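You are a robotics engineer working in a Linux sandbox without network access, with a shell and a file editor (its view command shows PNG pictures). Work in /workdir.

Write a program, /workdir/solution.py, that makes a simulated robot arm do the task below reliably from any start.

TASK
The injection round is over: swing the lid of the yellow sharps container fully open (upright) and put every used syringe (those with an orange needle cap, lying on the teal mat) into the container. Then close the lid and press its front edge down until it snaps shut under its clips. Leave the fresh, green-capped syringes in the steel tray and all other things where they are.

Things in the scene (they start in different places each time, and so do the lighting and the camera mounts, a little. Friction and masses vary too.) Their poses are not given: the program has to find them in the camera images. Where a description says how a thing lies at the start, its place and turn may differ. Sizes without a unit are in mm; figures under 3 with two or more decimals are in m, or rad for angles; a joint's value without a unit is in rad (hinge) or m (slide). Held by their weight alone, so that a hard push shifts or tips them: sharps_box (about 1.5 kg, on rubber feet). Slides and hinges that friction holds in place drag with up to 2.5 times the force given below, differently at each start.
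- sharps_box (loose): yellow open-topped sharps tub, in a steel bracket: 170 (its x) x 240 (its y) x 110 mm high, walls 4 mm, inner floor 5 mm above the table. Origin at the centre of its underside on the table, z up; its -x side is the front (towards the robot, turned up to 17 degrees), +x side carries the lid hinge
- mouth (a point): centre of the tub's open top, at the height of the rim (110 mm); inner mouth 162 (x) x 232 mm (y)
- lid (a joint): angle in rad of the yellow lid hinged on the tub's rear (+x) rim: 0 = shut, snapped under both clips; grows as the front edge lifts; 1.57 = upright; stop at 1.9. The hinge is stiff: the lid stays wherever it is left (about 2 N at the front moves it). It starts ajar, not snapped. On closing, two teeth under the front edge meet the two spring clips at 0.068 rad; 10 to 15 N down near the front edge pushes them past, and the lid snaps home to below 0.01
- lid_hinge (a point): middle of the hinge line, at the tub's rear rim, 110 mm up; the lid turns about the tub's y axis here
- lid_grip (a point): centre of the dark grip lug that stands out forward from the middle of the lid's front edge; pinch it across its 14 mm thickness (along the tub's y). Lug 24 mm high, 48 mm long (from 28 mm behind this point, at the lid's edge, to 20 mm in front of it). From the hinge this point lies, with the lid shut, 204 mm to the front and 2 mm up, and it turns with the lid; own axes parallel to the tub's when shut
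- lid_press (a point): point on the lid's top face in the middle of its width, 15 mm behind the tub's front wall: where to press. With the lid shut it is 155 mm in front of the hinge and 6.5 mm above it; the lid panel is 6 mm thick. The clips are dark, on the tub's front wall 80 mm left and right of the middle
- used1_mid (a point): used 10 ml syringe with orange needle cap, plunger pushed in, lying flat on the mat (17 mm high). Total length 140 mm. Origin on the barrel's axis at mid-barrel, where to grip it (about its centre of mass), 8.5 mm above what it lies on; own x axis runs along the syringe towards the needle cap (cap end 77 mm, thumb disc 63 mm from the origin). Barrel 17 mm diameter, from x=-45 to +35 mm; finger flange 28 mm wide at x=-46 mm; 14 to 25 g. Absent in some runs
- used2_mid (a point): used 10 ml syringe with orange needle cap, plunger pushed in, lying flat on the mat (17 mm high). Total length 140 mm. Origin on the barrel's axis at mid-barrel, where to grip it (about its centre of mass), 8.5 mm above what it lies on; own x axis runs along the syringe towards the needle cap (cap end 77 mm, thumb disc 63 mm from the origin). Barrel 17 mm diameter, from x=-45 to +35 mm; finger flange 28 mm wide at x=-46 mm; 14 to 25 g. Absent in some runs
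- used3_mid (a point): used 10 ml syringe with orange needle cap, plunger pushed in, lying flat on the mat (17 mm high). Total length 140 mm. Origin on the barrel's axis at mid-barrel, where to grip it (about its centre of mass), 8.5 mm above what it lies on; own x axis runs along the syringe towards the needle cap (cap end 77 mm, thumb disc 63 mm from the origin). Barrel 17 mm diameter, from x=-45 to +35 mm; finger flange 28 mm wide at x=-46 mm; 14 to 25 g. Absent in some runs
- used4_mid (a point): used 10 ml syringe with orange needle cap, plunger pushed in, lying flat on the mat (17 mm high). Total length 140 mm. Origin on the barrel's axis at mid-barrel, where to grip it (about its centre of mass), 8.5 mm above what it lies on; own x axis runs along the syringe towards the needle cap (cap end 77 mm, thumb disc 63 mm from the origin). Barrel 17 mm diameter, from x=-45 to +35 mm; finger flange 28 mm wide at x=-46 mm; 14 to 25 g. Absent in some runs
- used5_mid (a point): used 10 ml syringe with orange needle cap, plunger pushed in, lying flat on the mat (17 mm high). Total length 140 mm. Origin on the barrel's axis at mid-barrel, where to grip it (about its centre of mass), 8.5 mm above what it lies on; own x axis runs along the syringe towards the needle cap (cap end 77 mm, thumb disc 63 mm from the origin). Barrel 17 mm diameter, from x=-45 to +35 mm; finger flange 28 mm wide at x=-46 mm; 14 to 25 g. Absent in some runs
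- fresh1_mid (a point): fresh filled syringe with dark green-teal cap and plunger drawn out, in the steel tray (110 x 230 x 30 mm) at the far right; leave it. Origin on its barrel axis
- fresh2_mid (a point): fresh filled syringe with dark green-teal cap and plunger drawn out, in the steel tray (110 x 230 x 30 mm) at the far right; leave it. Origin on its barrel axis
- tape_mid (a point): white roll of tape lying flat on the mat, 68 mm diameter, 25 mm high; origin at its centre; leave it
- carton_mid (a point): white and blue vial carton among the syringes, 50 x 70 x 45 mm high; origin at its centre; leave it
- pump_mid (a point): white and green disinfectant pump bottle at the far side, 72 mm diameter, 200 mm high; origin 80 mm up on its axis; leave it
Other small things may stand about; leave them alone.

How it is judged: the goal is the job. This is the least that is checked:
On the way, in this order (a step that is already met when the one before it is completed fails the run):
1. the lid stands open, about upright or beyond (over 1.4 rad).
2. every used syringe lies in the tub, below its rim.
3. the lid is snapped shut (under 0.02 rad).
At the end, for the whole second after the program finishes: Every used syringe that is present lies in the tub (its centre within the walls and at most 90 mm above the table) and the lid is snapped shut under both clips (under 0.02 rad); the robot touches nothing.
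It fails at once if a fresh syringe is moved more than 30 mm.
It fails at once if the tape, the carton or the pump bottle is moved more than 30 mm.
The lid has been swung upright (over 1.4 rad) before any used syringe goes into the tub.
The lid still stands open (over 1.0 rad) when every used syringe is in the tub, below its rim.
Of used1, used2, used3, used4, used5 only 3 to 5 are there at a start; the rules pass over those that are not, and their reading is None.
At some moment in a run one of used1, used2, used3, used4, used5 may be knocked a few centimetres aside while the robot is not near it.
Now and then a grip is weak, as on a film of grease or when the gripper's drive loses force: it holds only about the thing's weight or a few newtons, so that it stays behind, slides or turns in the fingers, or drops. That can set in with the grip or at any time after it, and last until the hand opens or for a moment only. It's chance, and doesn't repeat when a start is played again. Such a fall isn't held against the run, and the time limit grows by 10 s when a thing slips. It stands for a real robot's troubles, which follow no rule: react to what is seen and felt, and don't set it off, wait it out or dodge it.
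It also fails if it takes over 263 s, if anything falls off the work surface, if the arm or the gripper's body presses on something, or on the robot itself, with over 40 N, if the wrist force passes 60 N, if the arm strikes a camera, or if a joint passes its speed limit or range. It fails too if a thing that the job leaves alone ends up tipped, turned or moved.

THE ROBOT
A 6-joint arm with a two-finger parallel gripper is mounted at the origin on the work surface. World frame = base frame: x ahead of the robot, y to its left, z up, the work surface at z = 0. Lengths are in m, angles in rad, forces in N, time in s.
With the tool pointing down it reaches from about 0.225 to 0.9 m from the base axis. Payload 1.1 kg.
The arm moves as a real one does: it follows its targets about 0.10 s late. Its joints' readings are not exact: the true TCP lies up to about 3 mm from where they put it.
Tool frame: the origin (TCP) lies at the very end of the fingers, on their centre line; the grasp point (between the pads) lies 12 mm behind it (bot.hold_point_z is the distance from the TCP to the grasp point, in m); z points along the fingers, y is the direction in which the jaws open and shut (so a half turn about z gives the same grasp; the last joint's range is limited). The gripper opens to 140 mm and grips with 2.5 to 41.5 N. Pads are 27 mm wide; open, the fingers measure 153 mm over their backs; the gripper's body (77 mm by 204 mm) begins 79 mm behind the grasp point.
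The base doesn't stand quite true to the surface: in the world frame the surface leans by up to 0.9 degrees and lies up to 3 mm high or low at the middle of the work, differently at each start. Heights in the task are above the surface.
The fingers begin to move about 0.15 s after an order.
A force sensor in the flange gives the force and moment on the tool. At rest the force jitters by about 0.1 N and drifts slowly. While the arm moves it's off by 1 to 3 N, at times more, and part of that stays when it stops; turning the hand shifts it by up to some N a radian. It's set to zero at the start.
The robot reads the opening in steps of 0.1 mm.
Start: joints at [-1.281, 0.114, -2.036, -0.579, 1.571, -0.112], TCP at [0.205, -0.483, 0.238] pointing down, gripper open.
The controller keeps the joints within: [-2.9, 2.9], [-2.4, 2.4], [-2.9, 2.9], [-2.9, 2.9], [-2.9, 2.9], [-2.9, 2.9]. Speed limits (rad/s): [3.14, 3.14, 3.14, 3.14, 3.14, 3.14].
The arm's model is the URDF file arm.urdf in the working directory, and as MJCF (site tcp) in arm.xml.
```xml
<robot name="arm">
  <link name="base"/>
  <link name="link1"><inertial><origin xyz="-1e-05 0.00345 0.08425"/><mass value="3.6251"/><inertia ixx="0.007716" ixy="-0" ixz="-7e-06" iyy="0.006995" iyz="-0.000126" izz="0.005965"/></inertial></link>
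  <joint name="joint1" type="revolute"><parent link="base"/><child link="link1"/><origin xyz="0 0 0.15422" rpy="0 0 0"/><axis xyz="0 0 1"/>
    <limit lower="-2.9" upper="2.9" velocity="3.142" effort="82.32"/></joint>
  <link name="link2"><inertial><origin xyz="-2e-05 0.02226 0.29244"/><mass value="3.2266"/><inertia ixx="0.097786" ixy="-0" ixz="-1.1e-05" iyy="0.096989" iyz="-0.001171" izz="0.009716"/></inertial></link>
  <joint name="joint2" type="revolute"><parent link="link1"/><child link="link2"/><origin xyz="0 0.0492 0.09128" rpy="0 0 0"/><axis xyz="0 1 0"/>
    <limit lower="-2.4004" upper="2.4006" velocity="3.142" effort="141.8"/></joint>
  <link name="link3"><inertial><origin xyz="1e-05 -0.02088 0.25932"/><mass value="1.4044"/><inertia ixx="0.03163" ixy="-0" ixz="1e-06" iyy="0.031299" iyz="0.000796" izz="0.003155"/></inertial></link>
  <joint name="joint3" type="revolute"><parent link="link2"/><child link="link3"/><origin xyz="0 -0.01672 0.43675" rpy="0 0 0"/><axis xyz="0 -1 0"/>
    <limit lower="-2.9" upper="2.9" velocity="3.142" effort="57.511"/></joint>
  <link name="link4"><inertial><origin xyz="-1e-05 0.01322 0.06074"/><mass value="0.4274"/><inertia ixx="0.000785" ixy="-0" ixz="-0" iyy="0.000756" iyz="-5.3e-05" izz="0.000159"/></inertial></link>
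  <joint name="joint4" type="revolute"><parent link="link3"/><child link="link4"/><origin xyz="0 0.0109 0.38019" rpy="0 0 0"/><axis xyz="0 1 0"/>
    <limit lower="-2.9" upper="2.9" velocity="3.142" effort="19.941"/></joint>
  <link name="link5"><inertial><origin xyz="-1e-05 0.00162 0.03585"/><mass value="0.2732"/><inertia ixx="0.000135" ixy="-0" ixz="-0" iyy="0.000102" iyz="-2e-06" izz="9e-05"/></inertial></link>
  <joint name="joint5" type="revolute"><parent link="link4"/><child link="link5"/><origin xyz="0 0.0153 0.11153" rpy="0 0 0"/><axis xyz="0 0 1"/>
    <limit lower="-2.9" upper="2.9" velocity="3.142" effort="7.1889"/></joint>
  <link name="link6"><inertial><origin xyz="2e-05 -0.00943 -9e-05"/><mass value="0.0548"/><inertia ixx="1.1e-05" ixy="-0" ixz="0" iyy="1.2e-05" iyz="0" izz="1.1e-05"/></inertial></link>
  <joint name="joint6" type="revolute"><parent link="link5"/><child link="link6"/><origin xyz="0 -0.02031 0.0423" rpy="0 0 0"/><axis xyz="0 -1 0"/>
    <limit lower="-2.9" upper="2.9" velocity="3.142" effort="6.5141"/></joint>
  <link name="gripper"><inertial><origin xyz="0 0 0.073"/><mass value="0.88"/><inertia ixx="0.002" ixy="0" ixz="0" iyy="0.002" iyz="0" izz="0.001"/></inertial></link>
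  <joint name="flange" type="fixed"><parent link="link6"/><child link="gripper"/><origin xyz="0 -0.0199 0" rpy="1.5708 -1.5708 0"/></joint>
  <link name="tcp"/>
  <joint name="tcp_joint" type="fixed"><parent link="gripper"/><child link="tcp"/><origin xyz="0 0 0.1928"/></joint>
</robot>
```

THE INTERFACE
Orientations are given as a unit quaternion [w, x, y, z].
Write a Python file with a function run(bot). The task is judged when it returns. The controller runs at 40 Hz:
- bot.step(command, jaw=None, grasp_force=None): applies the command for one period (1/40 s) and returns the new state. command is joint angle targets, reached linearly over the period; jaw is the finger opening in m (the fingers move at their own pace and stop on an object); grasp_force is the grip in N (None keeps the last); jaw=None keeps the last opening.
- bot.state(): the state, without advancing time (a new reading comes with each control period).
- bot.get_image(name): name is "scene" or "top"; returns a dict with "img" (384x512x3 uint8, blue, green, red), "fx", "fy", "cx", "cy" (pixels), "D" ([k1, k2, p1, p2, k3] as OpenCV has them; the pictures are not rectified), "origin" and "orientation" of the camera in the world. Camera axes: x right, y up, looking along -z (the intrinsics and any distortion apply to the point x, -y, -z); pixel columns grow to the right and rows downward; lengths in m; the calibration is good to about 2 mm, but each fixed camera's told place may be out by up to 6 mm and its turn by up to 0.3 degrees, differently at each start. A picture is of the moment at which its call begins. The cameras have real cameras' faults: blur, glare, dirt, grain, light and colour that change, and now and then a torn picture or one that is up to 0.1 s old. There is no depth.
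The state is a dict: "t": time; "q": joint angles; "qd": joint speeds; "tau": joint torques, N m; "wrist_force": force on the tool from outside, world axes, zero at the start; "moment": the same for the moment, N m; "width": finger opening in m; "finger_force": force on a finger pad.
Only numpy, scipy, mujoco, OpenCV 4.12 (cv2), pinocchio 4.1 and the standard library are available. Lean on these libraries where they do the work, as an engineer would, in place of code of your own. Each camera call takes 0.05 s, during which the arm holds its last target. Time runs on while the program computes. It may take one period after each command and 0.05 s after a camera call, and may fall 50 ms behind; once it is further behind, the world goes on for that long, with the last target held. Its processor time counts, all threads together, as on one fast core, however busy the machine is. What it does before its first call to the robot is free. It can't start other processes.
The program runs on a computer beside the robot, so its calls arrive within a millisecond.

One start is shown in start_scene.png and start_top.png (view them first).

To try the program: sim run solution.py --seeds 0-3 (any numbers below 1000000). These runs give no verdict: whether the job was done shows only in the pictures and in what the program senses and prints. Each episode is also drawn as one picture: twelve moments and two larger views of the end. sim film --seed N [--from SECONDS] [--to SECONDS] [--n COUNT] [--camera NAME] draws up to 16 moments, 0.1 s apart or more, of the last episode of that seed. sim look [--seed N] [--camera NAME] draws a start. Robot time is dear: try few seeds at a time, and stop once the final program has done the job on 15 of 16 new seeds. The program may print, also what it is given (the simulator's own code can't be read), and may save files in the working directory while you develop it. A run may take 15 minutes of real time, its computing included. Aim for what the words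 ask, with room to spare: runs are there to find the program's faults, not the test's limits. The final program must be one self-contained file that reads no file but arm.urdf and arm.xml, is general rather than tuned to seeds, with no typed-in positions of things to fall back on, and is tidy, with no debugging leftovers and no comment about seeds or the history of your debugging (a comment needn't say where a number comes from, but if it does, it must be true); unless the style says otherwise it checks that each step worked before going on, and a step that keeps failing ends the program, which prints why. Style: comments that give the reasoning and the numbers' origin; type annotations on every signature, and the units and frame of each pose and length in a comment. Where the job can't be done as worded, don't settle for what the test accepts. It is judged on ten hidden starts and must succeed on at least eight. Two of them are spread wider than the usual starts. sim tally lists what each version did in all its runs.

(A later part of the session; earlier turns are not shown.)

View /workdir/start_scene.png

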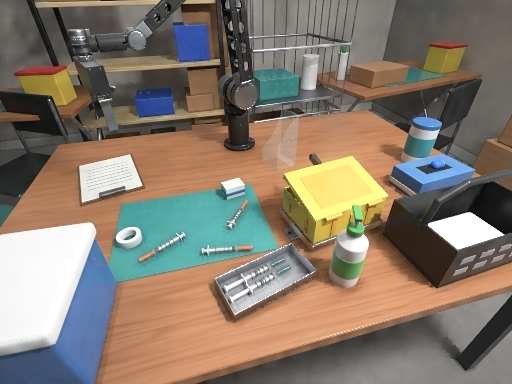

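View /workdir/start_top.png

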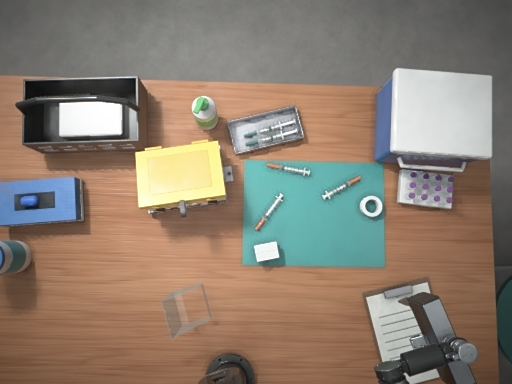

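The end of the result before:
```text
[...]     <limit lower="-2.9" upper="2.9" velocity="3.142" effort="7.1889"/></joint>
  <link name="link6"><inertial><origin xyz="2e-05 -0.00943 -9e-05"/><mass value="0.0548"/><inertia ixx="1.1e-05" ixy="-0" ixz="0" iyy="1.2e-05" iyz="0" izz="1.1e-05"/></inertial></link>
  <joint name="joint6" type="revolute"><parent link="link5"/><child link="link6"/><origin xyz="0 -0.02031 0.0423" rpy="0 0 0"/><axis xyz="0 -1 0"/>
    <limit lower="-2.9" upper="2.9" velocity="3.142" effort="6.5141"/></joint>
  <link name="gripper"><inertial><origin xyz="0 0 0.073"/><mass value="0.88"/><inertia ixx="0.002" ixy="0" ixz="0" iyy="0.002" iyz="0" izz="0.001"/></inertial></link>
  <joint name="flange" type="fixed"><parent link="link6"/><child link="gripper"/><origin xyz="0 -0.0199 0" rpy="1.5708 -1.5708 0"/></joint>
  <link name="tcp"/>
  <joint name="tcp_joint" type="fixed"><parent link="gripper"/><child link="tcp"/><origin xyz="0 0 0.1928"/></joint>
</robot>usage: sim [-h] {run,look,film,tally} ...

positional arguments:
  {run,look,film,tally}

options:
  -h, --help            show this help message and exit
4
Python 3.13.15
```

```bash
cd /workdir; sim run --help; sim look --help; sim film --help; for s in 0 1 2; do sim look --seed $s; done; ls pics
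```

```text
usage: sim run [-h] [--seeds SEEDS] [--film] program

positional arguments:
  program

options:
  -h, --help     show this help message and exit
  --seeds SEEDS
  --film
usage: sim look [-h] [--seed SEED] [--camera CAMERA]

options:
  -h, --help       show this help message and exit
  --seed SEED
  --camera CAMERA
usage: sim film [-h] [--seed SEED] [--from START] [--to STOP] [--n N]
                [--camera CAMERA]

options:
  -h, --help       show this help message and exit
  --seed SEED
  --from START
  --to STOP
  --n N
  --camera CAMERA
picture: /workdir/pics/look_1.png
picture: /workdir/pics/look_2.png
picture: /workdir/pics/look_3.png
look_1.png
look_2.png
look_3.png
```

View /workdir/pics/look_1.png

View /workdir/pics/look_2.png

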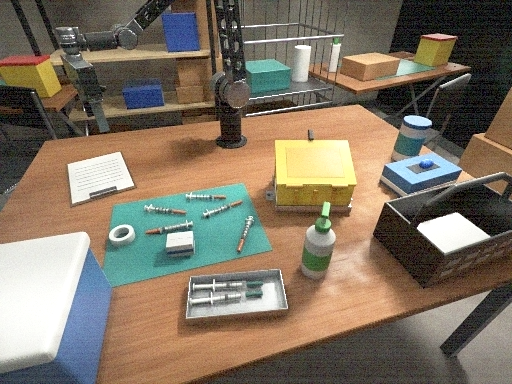

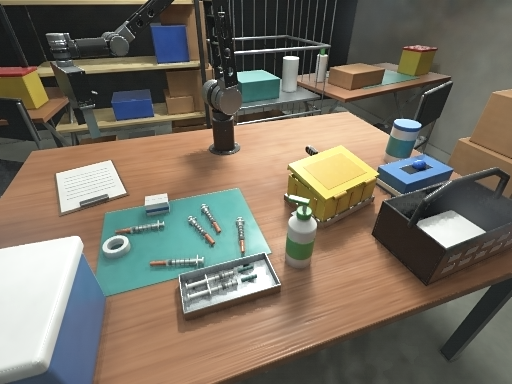

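```bash
cd /workdir; mkdir -p dev data; cat > dev/cap.py <<'E'
import pickle, time, os, glob
def run(bot):
    out={'state':bot.state(),'top':[],'scene':[],'hold':bot.hold_point_z}
    for i in range(5):
        for n in('top','scene'): out[n].append(bot.get_image(n))
    k=len(glob.glob('/workdir/data/cap*.pkl'))
    pickle.dump(out,open(f'/workdir/data/cap{k}.pkl','wb'))
    print(k,{n:{a:b for a,b in out[n][0].items() if a!='img'} for n in('top','scene')}, out['state'], out['hold'], [a for a in dir(bot) if a[0]!='_'])
E
time sim run dev/cap.py --seeds 0-1; ls data pics
```

```text
seed 0: ran (1.8 s)
  peaks (forces smoothed over 0.04 s; joint_speed as a share of its limit): {'wrist_N': 0.02, 'joint_speed': 0.0}
  printed:
    0 {'top': {'fx': 428.224, 'fy': 428.224, 'cx': 255.5, 'cy': 191.5, 'D': array([0., 0., 0., 0., 0.]), 'origin': array([ 0.43867304, -0.06639013,  1.35703462]), 'orientation': array([-0.70334039, -0.04051642,  0.03615028,  0.70877632])}, 'scene': {'fx': 278.93333333333334, 'fy': 278.93333333333334, 'cx': 255.76666666666668, 'cy': 191.76666666666668, 'D': array([0., 0., 0., 0., 0.]), 'origin': array([ 1.17766208, -0.2362799 ,  0.63192237]), 'orientation': array([0.71788121, 0.35705307, 0.25896019, 0.53860866])}} {'t': 0.0, 'q': array([-1.28101322,  0.11445701, -2.03695966, -0.57775451,  1.57080148,
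           -0.11204198]), 'qd': array([ 0.00088886, -0.00028326, -0.0012504 , -0.00033492, -0.00120264,
           -0.00013843]), 'tau': array([-3.93200743e-02, -1.25637510e+01,  1.02949198e+01, -2.16714632e+00,
           -4.54827171e-03,  5.98019849e-03]), 'wrist_force': array([0., 0., 0.]), 'moment': array([-6.16218412e-05, -8.67038992e-04,  5.24480903e-04]), 'finger_force': 0.0, 'width': 0.139683} 0.0115 ['MotionError', 'get_image', 'hold_point_z', 'state', 'step']
seed 1: ran (1.8 s)
  peaks (forces smoothed over 0.04 s; joint_speed as a share of its limit): {'wrist_N': 0.02, 'joint_speed': 0.0}
  printed:
    1 {'top': {'fx': 428.224, 'fy': 428.224, 'cx': 255.5, 'cy': 191.5, 'D': array([0., 0., 0., 0., 0.]), 'origin': array([ 0.43791609, -0.04335563,  1.37704103]), 'orientation': array([-0.6989568 , -0.0375451 ,  0.0366704 ,  0.71323561])}, 'scene': {'fx': 278.93333333333334, 'fy': 278.93333333333334, 'cx': 255.76666666666668, 'cy': 191.76666666666668, 'D': array([0., 0., 0., 0., 0.]), 'origin': array([ 1.18759157, -0.25192798,  0.5849232 ]), 'orientation': array([0.72097398, 0.37788165, 0.26776041, 0.51546711])}} {'t': 0.0, 'q': array([-1.28100517,  0.11382647, -2.03698372, -0.57777276,  1.57079747,
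           -0.11199012]), 'qd': array([-0.0003033 ,  0.0001688 , -0.00103131, -0.00022398,  0.00136764,
            0.00111202]), 'tau': array([ 1.63279021e-01, -1.45812292e+01,  1.02724942e+01, -2.16071864e+00,
            2.52903728e-02,  1.41583420e-02]), 'wrist_force': array([0., 0., 0.]), 'moment': array([0.01004948, 0.00669926, 0.00378675]), 'finger_force': 0.0, 'width': 0.139683} 0.0115 ['MotionError', 'get_image', 'hold_point_z', 'state', 'step']
2 run
data:
cap0.pkl
cap1.pkl

pics:
look_1.png
look_2.png
look_3.png

real	0m3.691s
user	0m0.016s
sys	0m0.008s
```

```bash
cd /workdir; sed -i 's/^    print(k.*/    print(k)/' dev/cap.py; for s in $(seq 2 23); do sim run dev/cap.py --seeds $s | tail -2 | head -1; done | tr '\n' ' '
cat > dev/mont.py <<'E'
import pickle,cv2,numpy as np,sys
for cam in('top','scene'):
  for b in range(2):
    ims=[]
    for k in range(b*12,b*12+12):
        d=pickle.load(open(f'data/cap{k}.pkl','rb'));im=d[cam][0]['img'].copy()
        cv2.putText(im,str(k),(5,20),0,.7,(0,0,255),2);ims.append(im)
    cv2.imwrite(f'pics/m_{cam}{b}.png',np.vstack([np.hstack(ims[i:i+4]) for i in(0,4,8)]))
E
python3 dev/mont.py
```

View /workdir/pics/m_top0.png

View /workdir/pics/m_top1.png

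View /workdir/pics/m_scene0.png

View /workdir/pics/m_scene1.png

```text
    2     3     4     5     6     7     8     9     10     11     12     13     14     15     16     17     18     19     20     21     22     23
```

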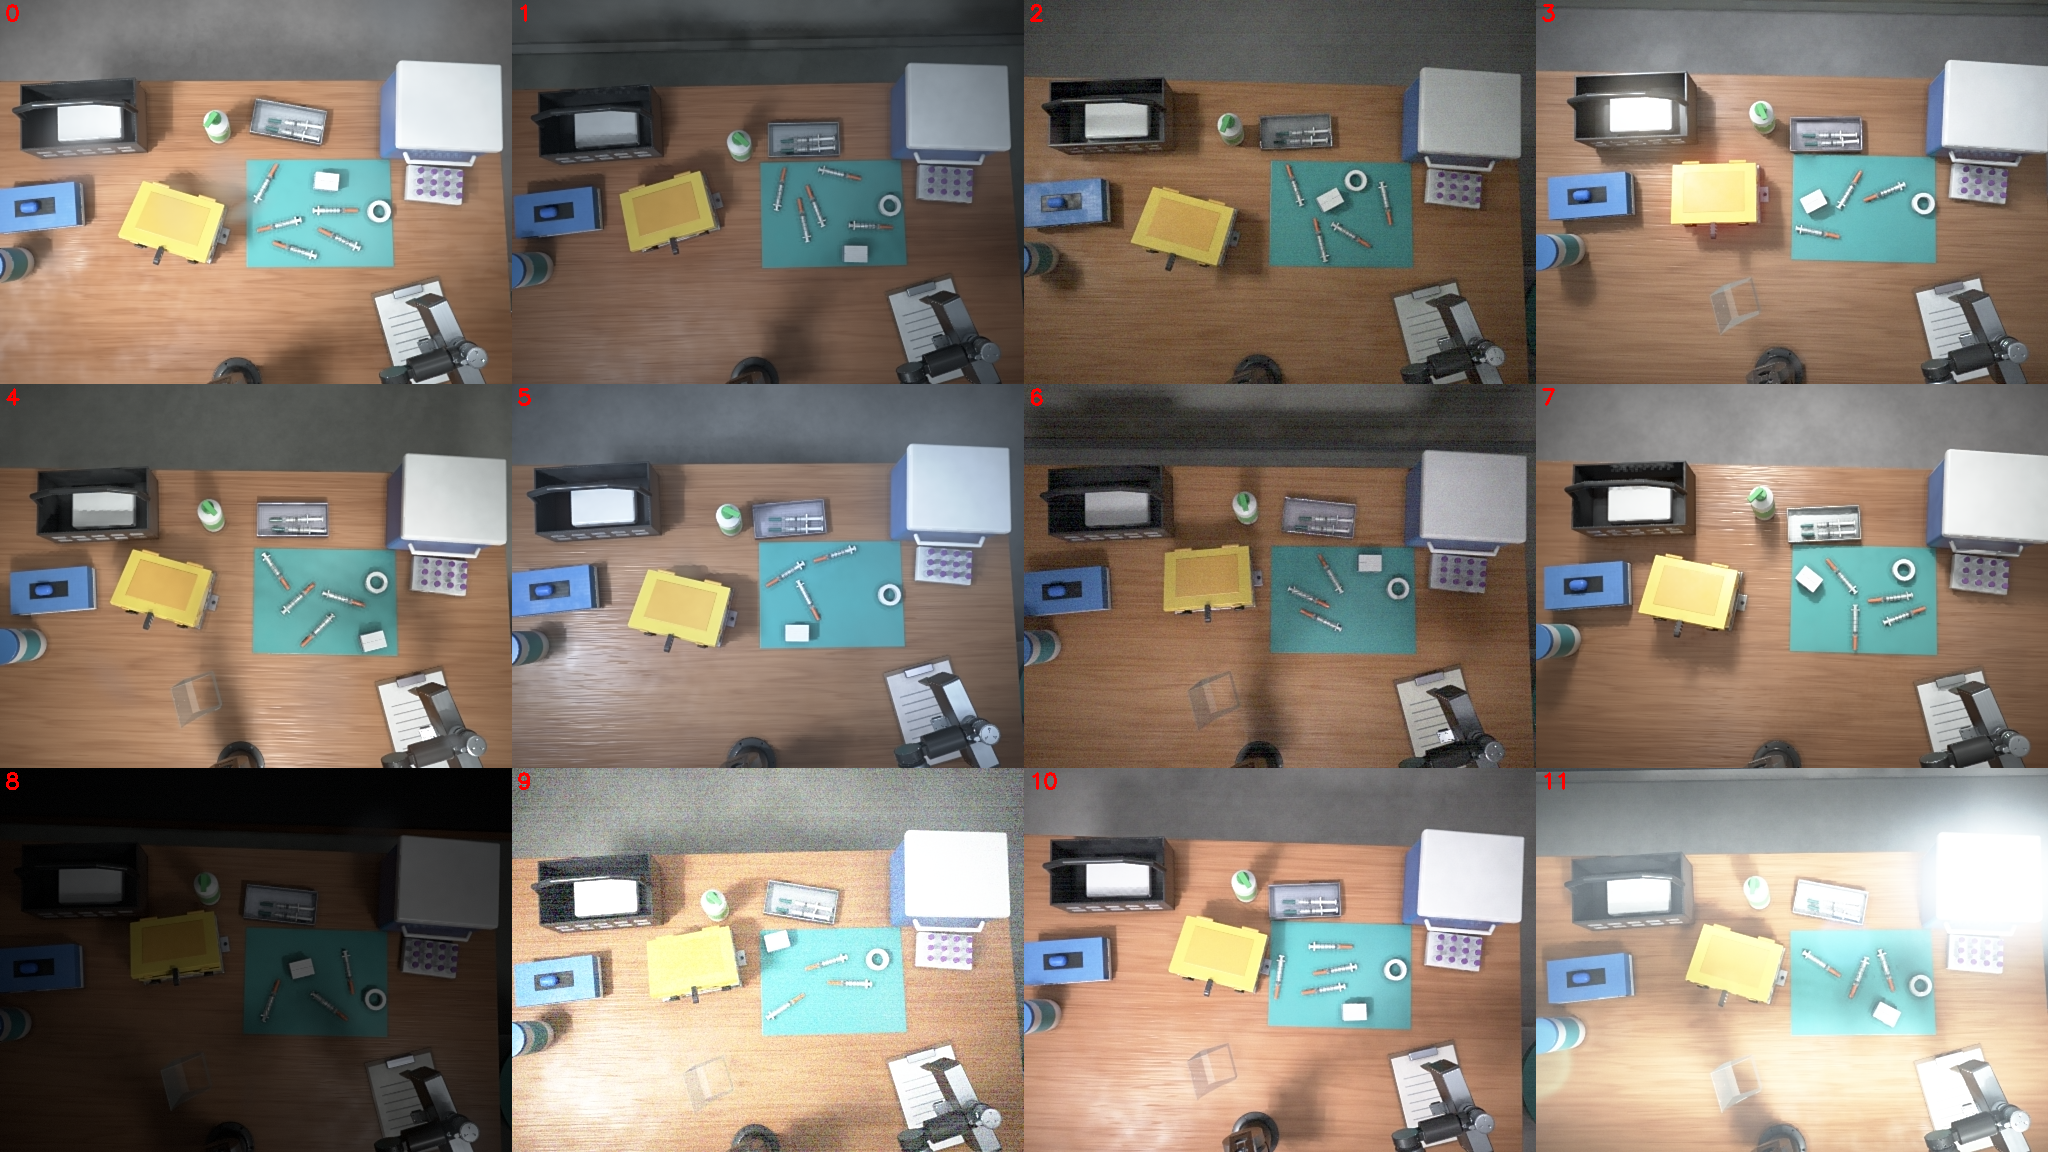

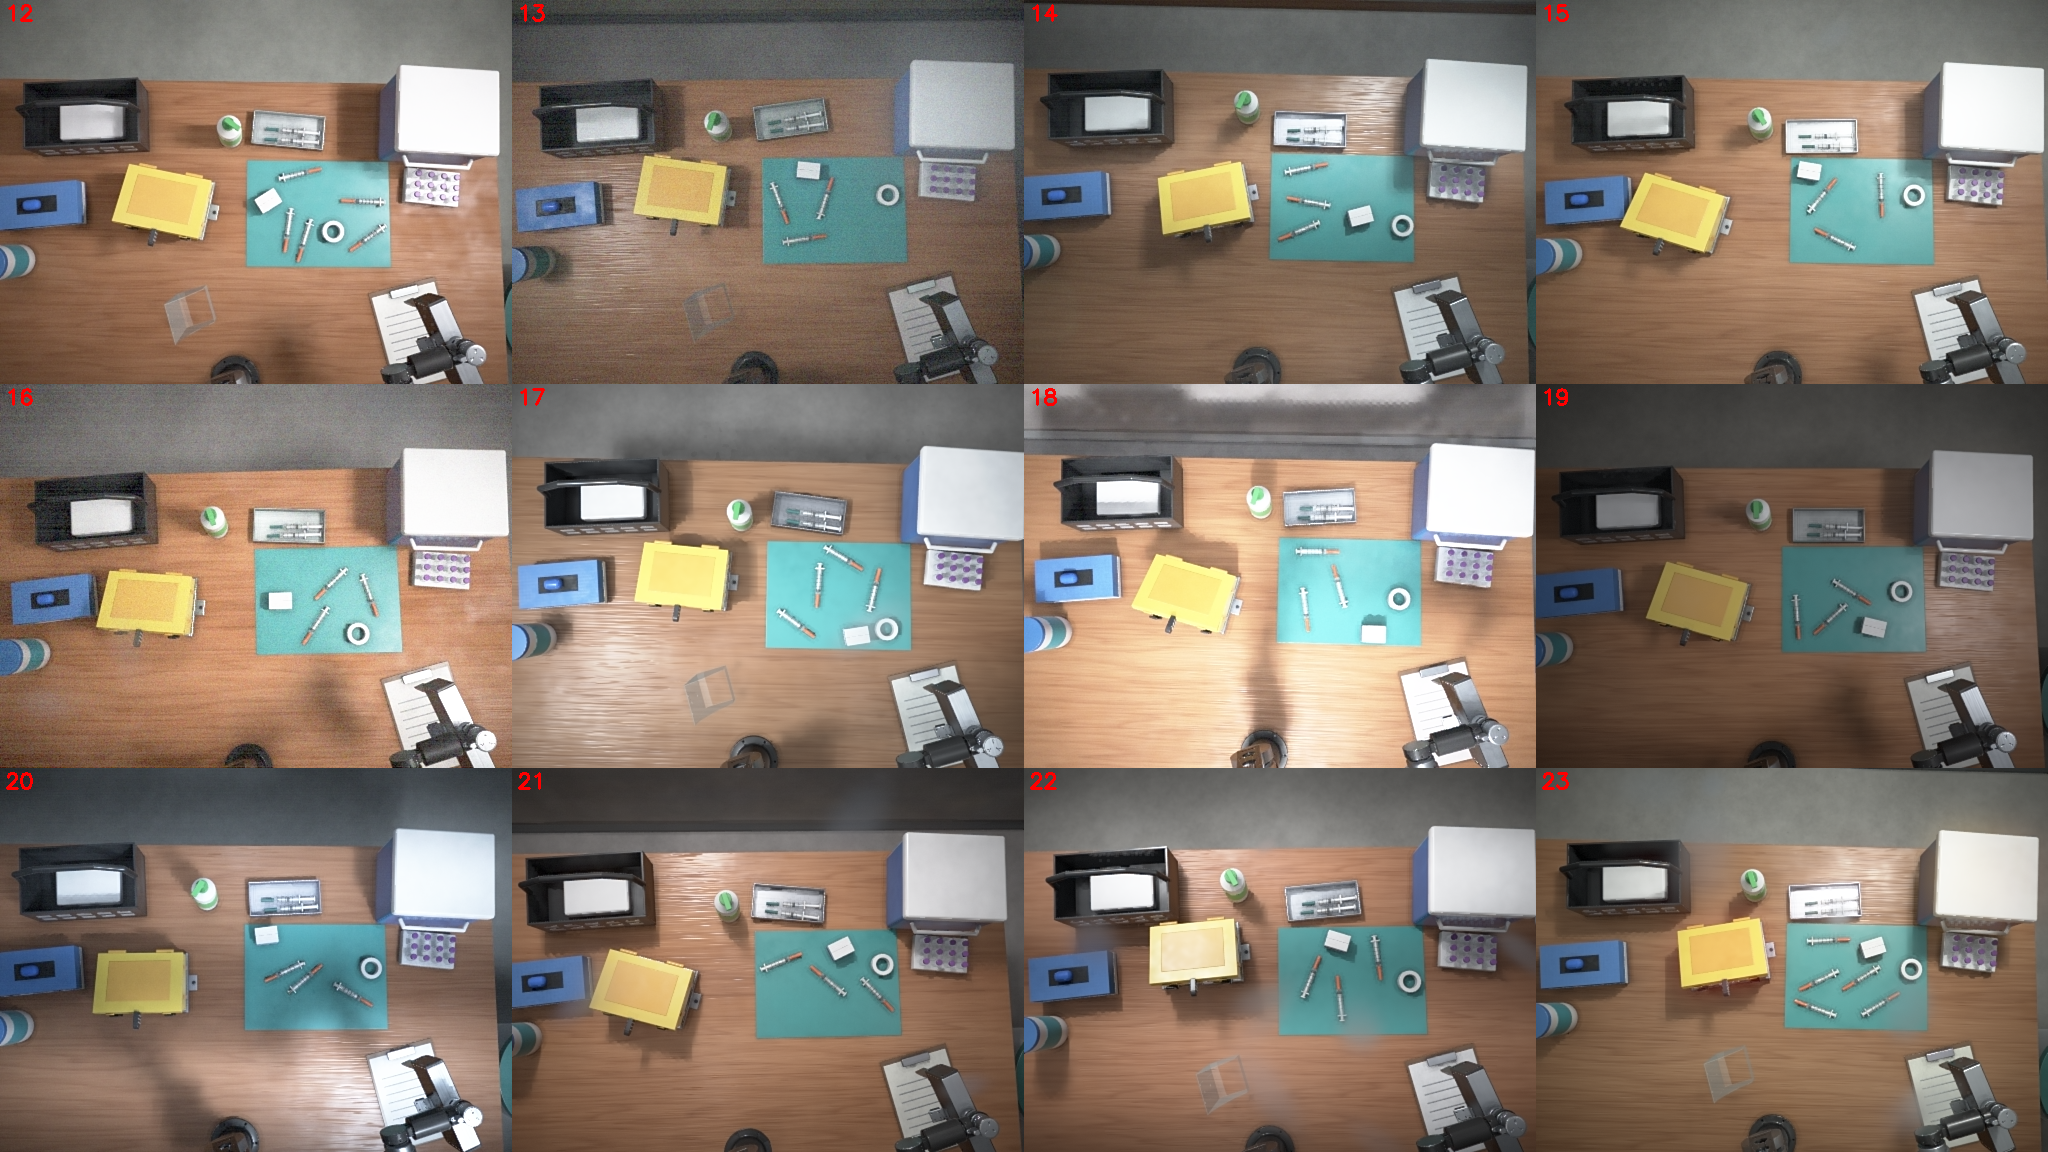

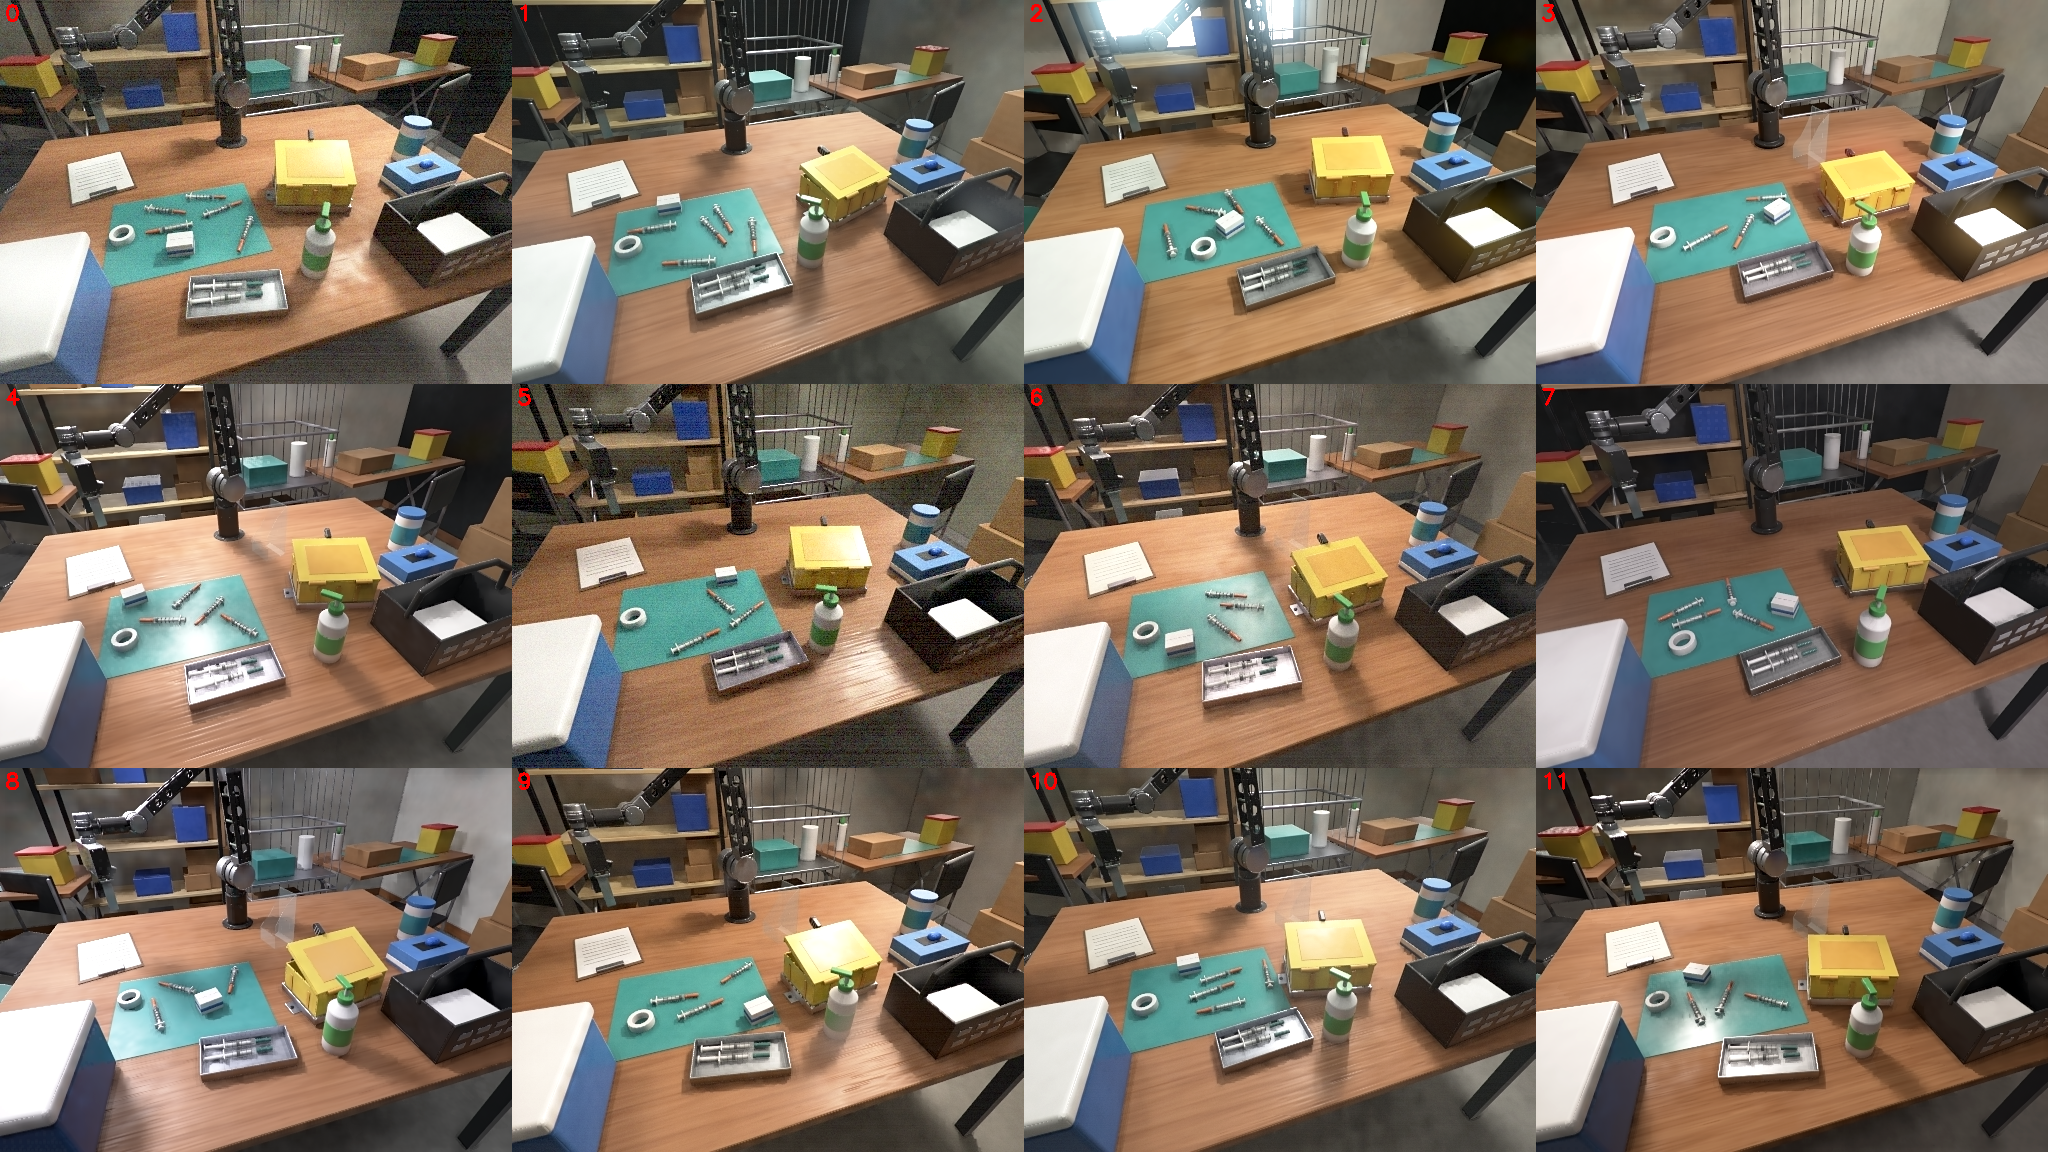

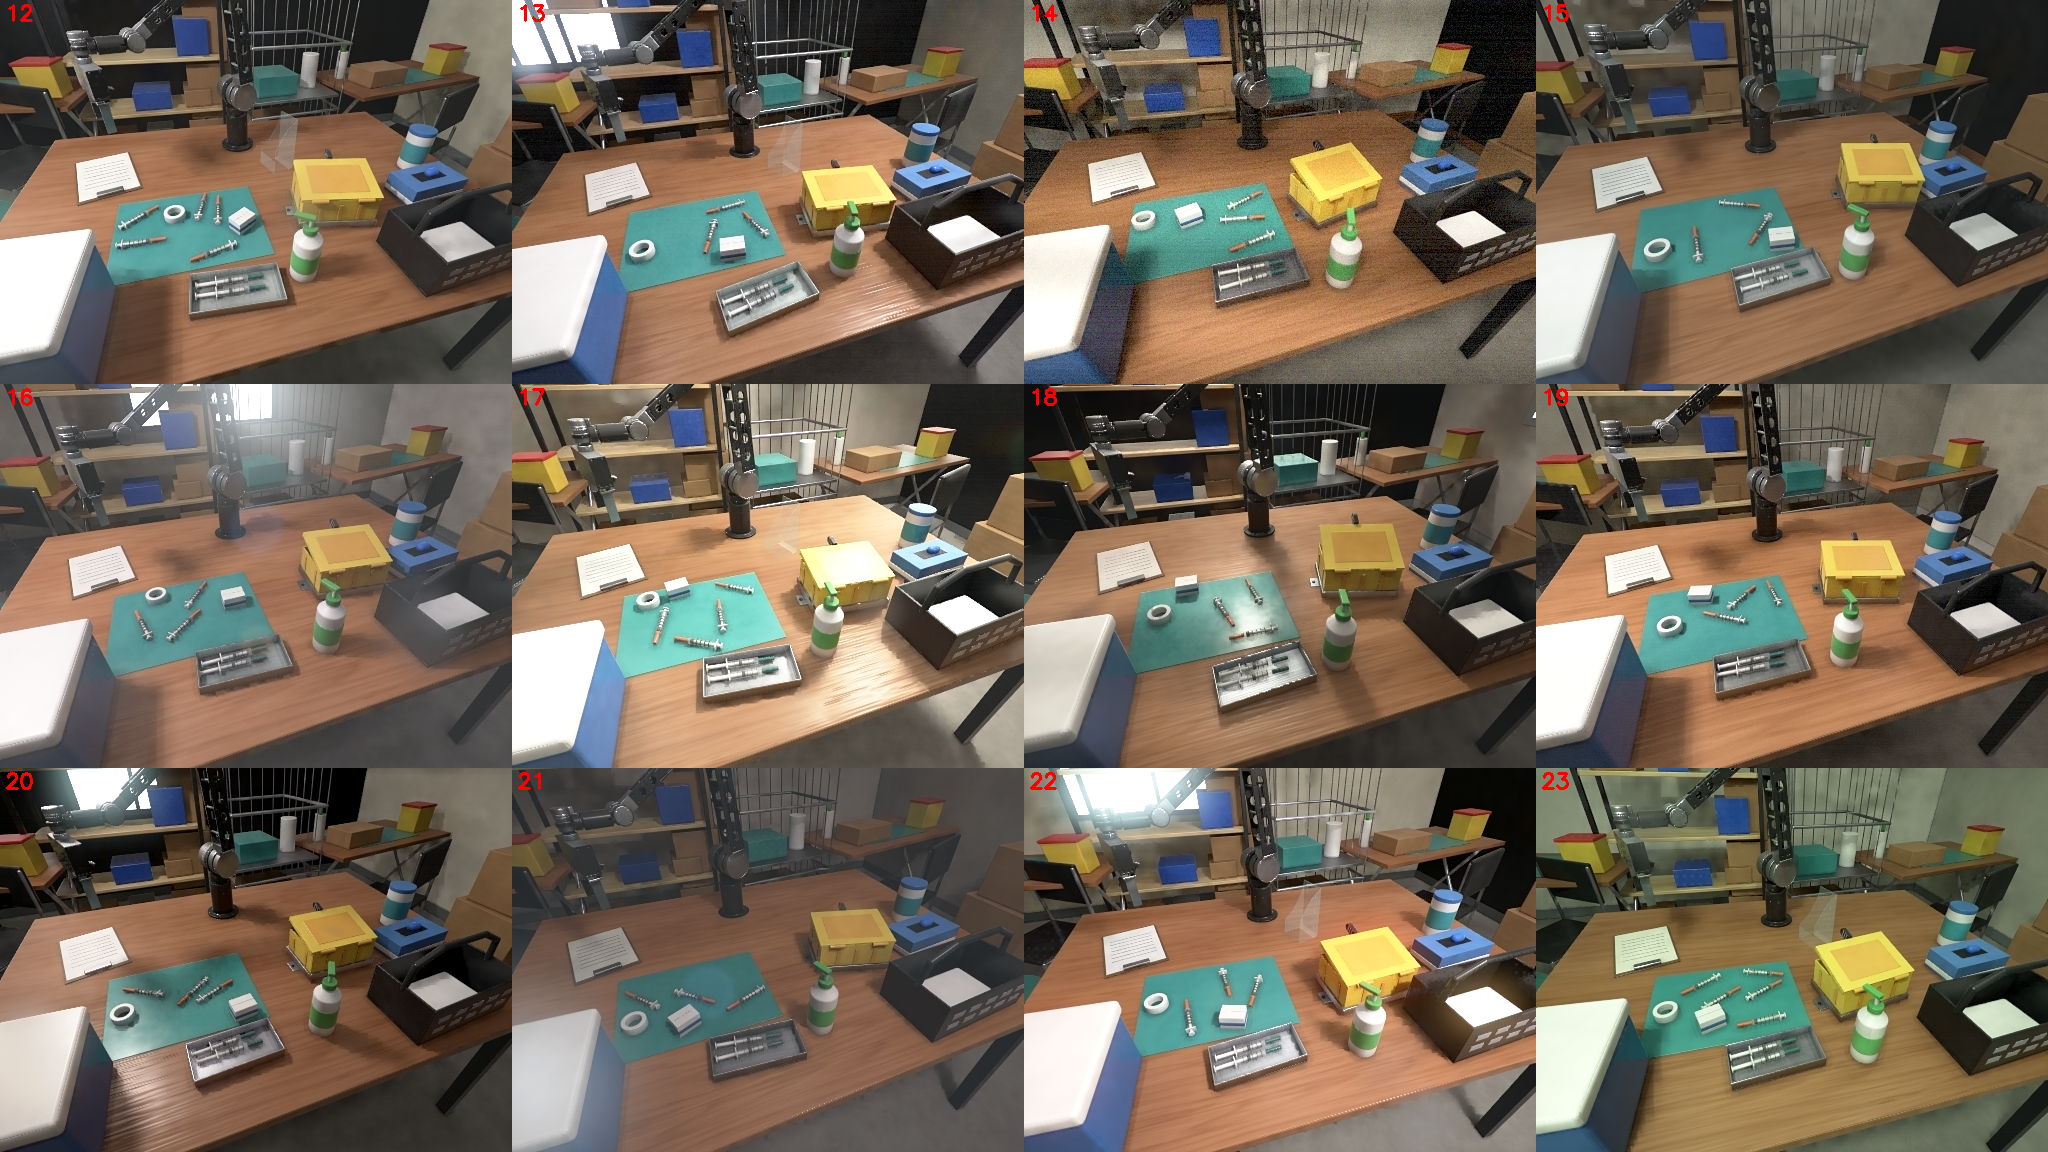

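```bash
cd /workdir; cat > dev/common.py <<'E'
import pickle,cv2,numpy as np
from scipy.spatial.transform import Rotation as Rot
def load(k): return pickle.load(open(f'/workdir/data/cap{k}.pkl','rb'))
def avg(fr): return np.median([f['img'] for f in fr],0).astype(np.uint8)
def proj(c,P):
    R=Rot.from_quat(c['orientation'],scalar_first=True).as_matrix()
    p=(np.asarray(P)-c['origin'])@R
    return np.stack([c['cx']+c['fx']*p[...,0]/-p[...,2],c['cy']+c['fy']*-p[...,1]/-p[...,2]],-1)
def back(c,uv,z):
    R=Rot.from_quat(c['orientation'],scalar_first=True).as_matrix()
    d=R@[(uv[0]-c['cx'])/c['fx'],-(uv[1]-c['cy'])/c['fy'],-1]
    return c['origin']+d*(z-c['origin'][2])/d[2]
E
cat > dev/z.py <<'E'
from common import *
rows=[]
for k in (1,12,22):
    d=load(k)
    a=avg(d['top'])[140:280,100:250]; b=avg(d['scene'])[125:265,265:415]
    rows.append(np.vstack([cv2.resize(x,None,fx=4.4,fy=4.4,interpolation=cv2.INTER_CUBIC) for x in(a,b)]))
cv2.imwrite('/workdir/pics/z.png',np.hstack(rows))
d=load(12)
cv2.imwrite('/workdir/pics/z2.png',cv2.resize(avg(d['top'])[100:280,230:410],None,fx=6,fy=6,interpolation=cv2.INTER_CUBIC))
c=d['top'][0]
for uv,z in[((247,161),0),((390,267),0),((213,325),0),((205,286),0),((165,300),.15),((375,160),0),((400,170),0),((404,157),.2),((392,150),.25),((140,152),0),((85,200),0)]: print(uv,back(c,uv,z))
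for k in range(24):
    d=load(k); print(k,[[round(float(f['img'].mean())) for f in d[n]] for n in('top','scene')], [round(float(np.abs(d['top'][i]['img'].astype(int)-d['top'][0]['img']).mean()),1) for i in range(1,5)],d['top'][0]['D'].any(), np.ptp([f['origin'] for f in d['top']],axis=0))
E
python3 dev/z.py
```

View /workdir/pics/z.png

View /workdir/pics/z2.png

```text
(247, 161) [ 0.68298887 -0.02802246  0.        ]
(390, 267) [ 0.34504327 -0.48393987  0.        ]
(213, 325) [0.16618763 0.07422856 0.        ]
(205, 286) [0.28485315 0.10102065 0.        ]
(165, 300) [0.26213709 0.19686607 0.15      ]
(375, 160) [ 0.68953186 -0.44571236  0.        ]
(400, 170) [ 0.65707798 -0.52676632  0.        ]
(404, 157) [ 0.66029675 -0.46641905  0.2       ]
(392, 150) [ 0.66909926 -0.41597281  0.25      ]
(140, 152) [0.70984325 0.31804529 0.        ]
(85, 200) [0.55300407 0.48685003 0.        ]
0 [[146, 146, 149, 146, 146], [112, 113, 117, 122, 115]] [0.4, 2.8, 0.4, 0.4] False [0. 0. 0.]
1 [[83, 73, 77, 79, 78], [110, 109, 110, 110, 112]] [10.0, 6.0, 4.2, 4.3] False [0. 0. 0.]
2 [[89, 90, 87, 87, 87], [117, 118, 117, 118, 118]] [5.0, 5.3, 5.4, 5.0] False [0. 0. 0.]
3 [[130, 130, 126, 130, 130], [122, 119, 117, 116, 122]] [1.7, 3.9, 1.7, 1.7] False [0. 0. 0.]
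4 [[118, 109, 117, 118, 118], [114, 110, 109, 110, 110]] [9.4, 6.1, 6.4, 4.6] False [0. 0. 0.]
5 [[127, 127, 124, 130, 130], [108, 109, 112, 111, 108]] [0.4, 2.6, 3.0, 3.0] False [0. 0. 0.]
6 [[92, 93, 90, 97, 93], [114, 114, 117, 114, 112]] [5.8, 6.4, 8.0, 5.9] False [0. 0. 0.]
7 [[130, 130, 138, 130, 130], [86, 87, 87, 87, 88]] [0.7, 7.6, 1.0, 0.8] False [0. 0. 0.]
8 [[26, 29, 29, 29, 30], [115, 116, 116, 115, 116]] [3.2, 4.1, 4.3, 4.4] False [0. 0. 0.]
9 [[186, 186, 182, 191, 186], [111, 115, 111, 111, 110]] [8.8, 9.6, 9.7, 8.9] False [0. 0. 0.]
10 [[150, 150, 150, 167, 150], [111, 111, 111, 111, 109]] [1.8, 1.8, 16.3, 1.8] False [0. 0. 0.]
11 [[195, 197, 201, 201, 198], [99, 95, 95, 91, 96]] [14.7, 24.2, 26.2, 19.9] False [0. 0. 0.]
12 [[131, 127, 121, 128, 131], [98, 102, 98, 101, 99]] [4.0, 10.3, 2.9, 1.7] False [0. 0. 0.]
13 [[107, 107, 107, 106, 107], [107, 107, 107, 112, 107]] [5.2, 5.2, 5.3, 5.2] False [0. 0. 0.]
14 [[109, 118, 108, 102, 107], [105, 103, 105, 104, 104]] [12.2, 17.0, 17.1, 12.2] False [0. 0. 0.]
15 [[126, 121, 126, 120, 131], [90, 90, 92, 90, 90]] [4.7, 1.2, 6.0, 5.3] False [0. 0. 0.]
16 [[141, 141, 141, 139, 141], [114, 110, 115, 113, 117]] [5.5, 5.5, 5.7, 5.4] False [0. 0. 0.]
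17 [[143, 142, 140, 141, 141], [136, 134, 134, 133, 133]] [3.5, 6.0, 6.5, 4.6] False [0. 0. 0.]
18 [[170, 172, 168, 180, 179], [89, 86, 89, 89, 89]] [2.1, 2.8, 9.6, 9.1] False [0. 0. 0.]
19 [[77, 91, 91, 91, 93], [104, 100, 101, 101, 101]] [13.1, 13.1, 13.1, 15.4] False [0. 0. 0.]
20 [[119, 124, 130, 127, 124], [85, 85, 85, 85, 85]] [16.7, 28.4, 30.3, 21.8] False [0. 0. 0.]
21 [[106, 106, 106, 106, 104], [90, 88, 87, 90, 88]] [1.0, 1.3, 1.4, 2.0] False [0. 0. 0.]
22 [[116, 118, 119, 119, 122], [124, 117, 118, 117, 112]] [11.9, 19.6, 21.2, 16.0] False [0. 0. 0.]
23 [[116, 113, 120, 113, 106], [103, 95, 98, 99, 99]] [3.3, 4.0, 3.3, 10.8] False [0. 0. 0.]
```

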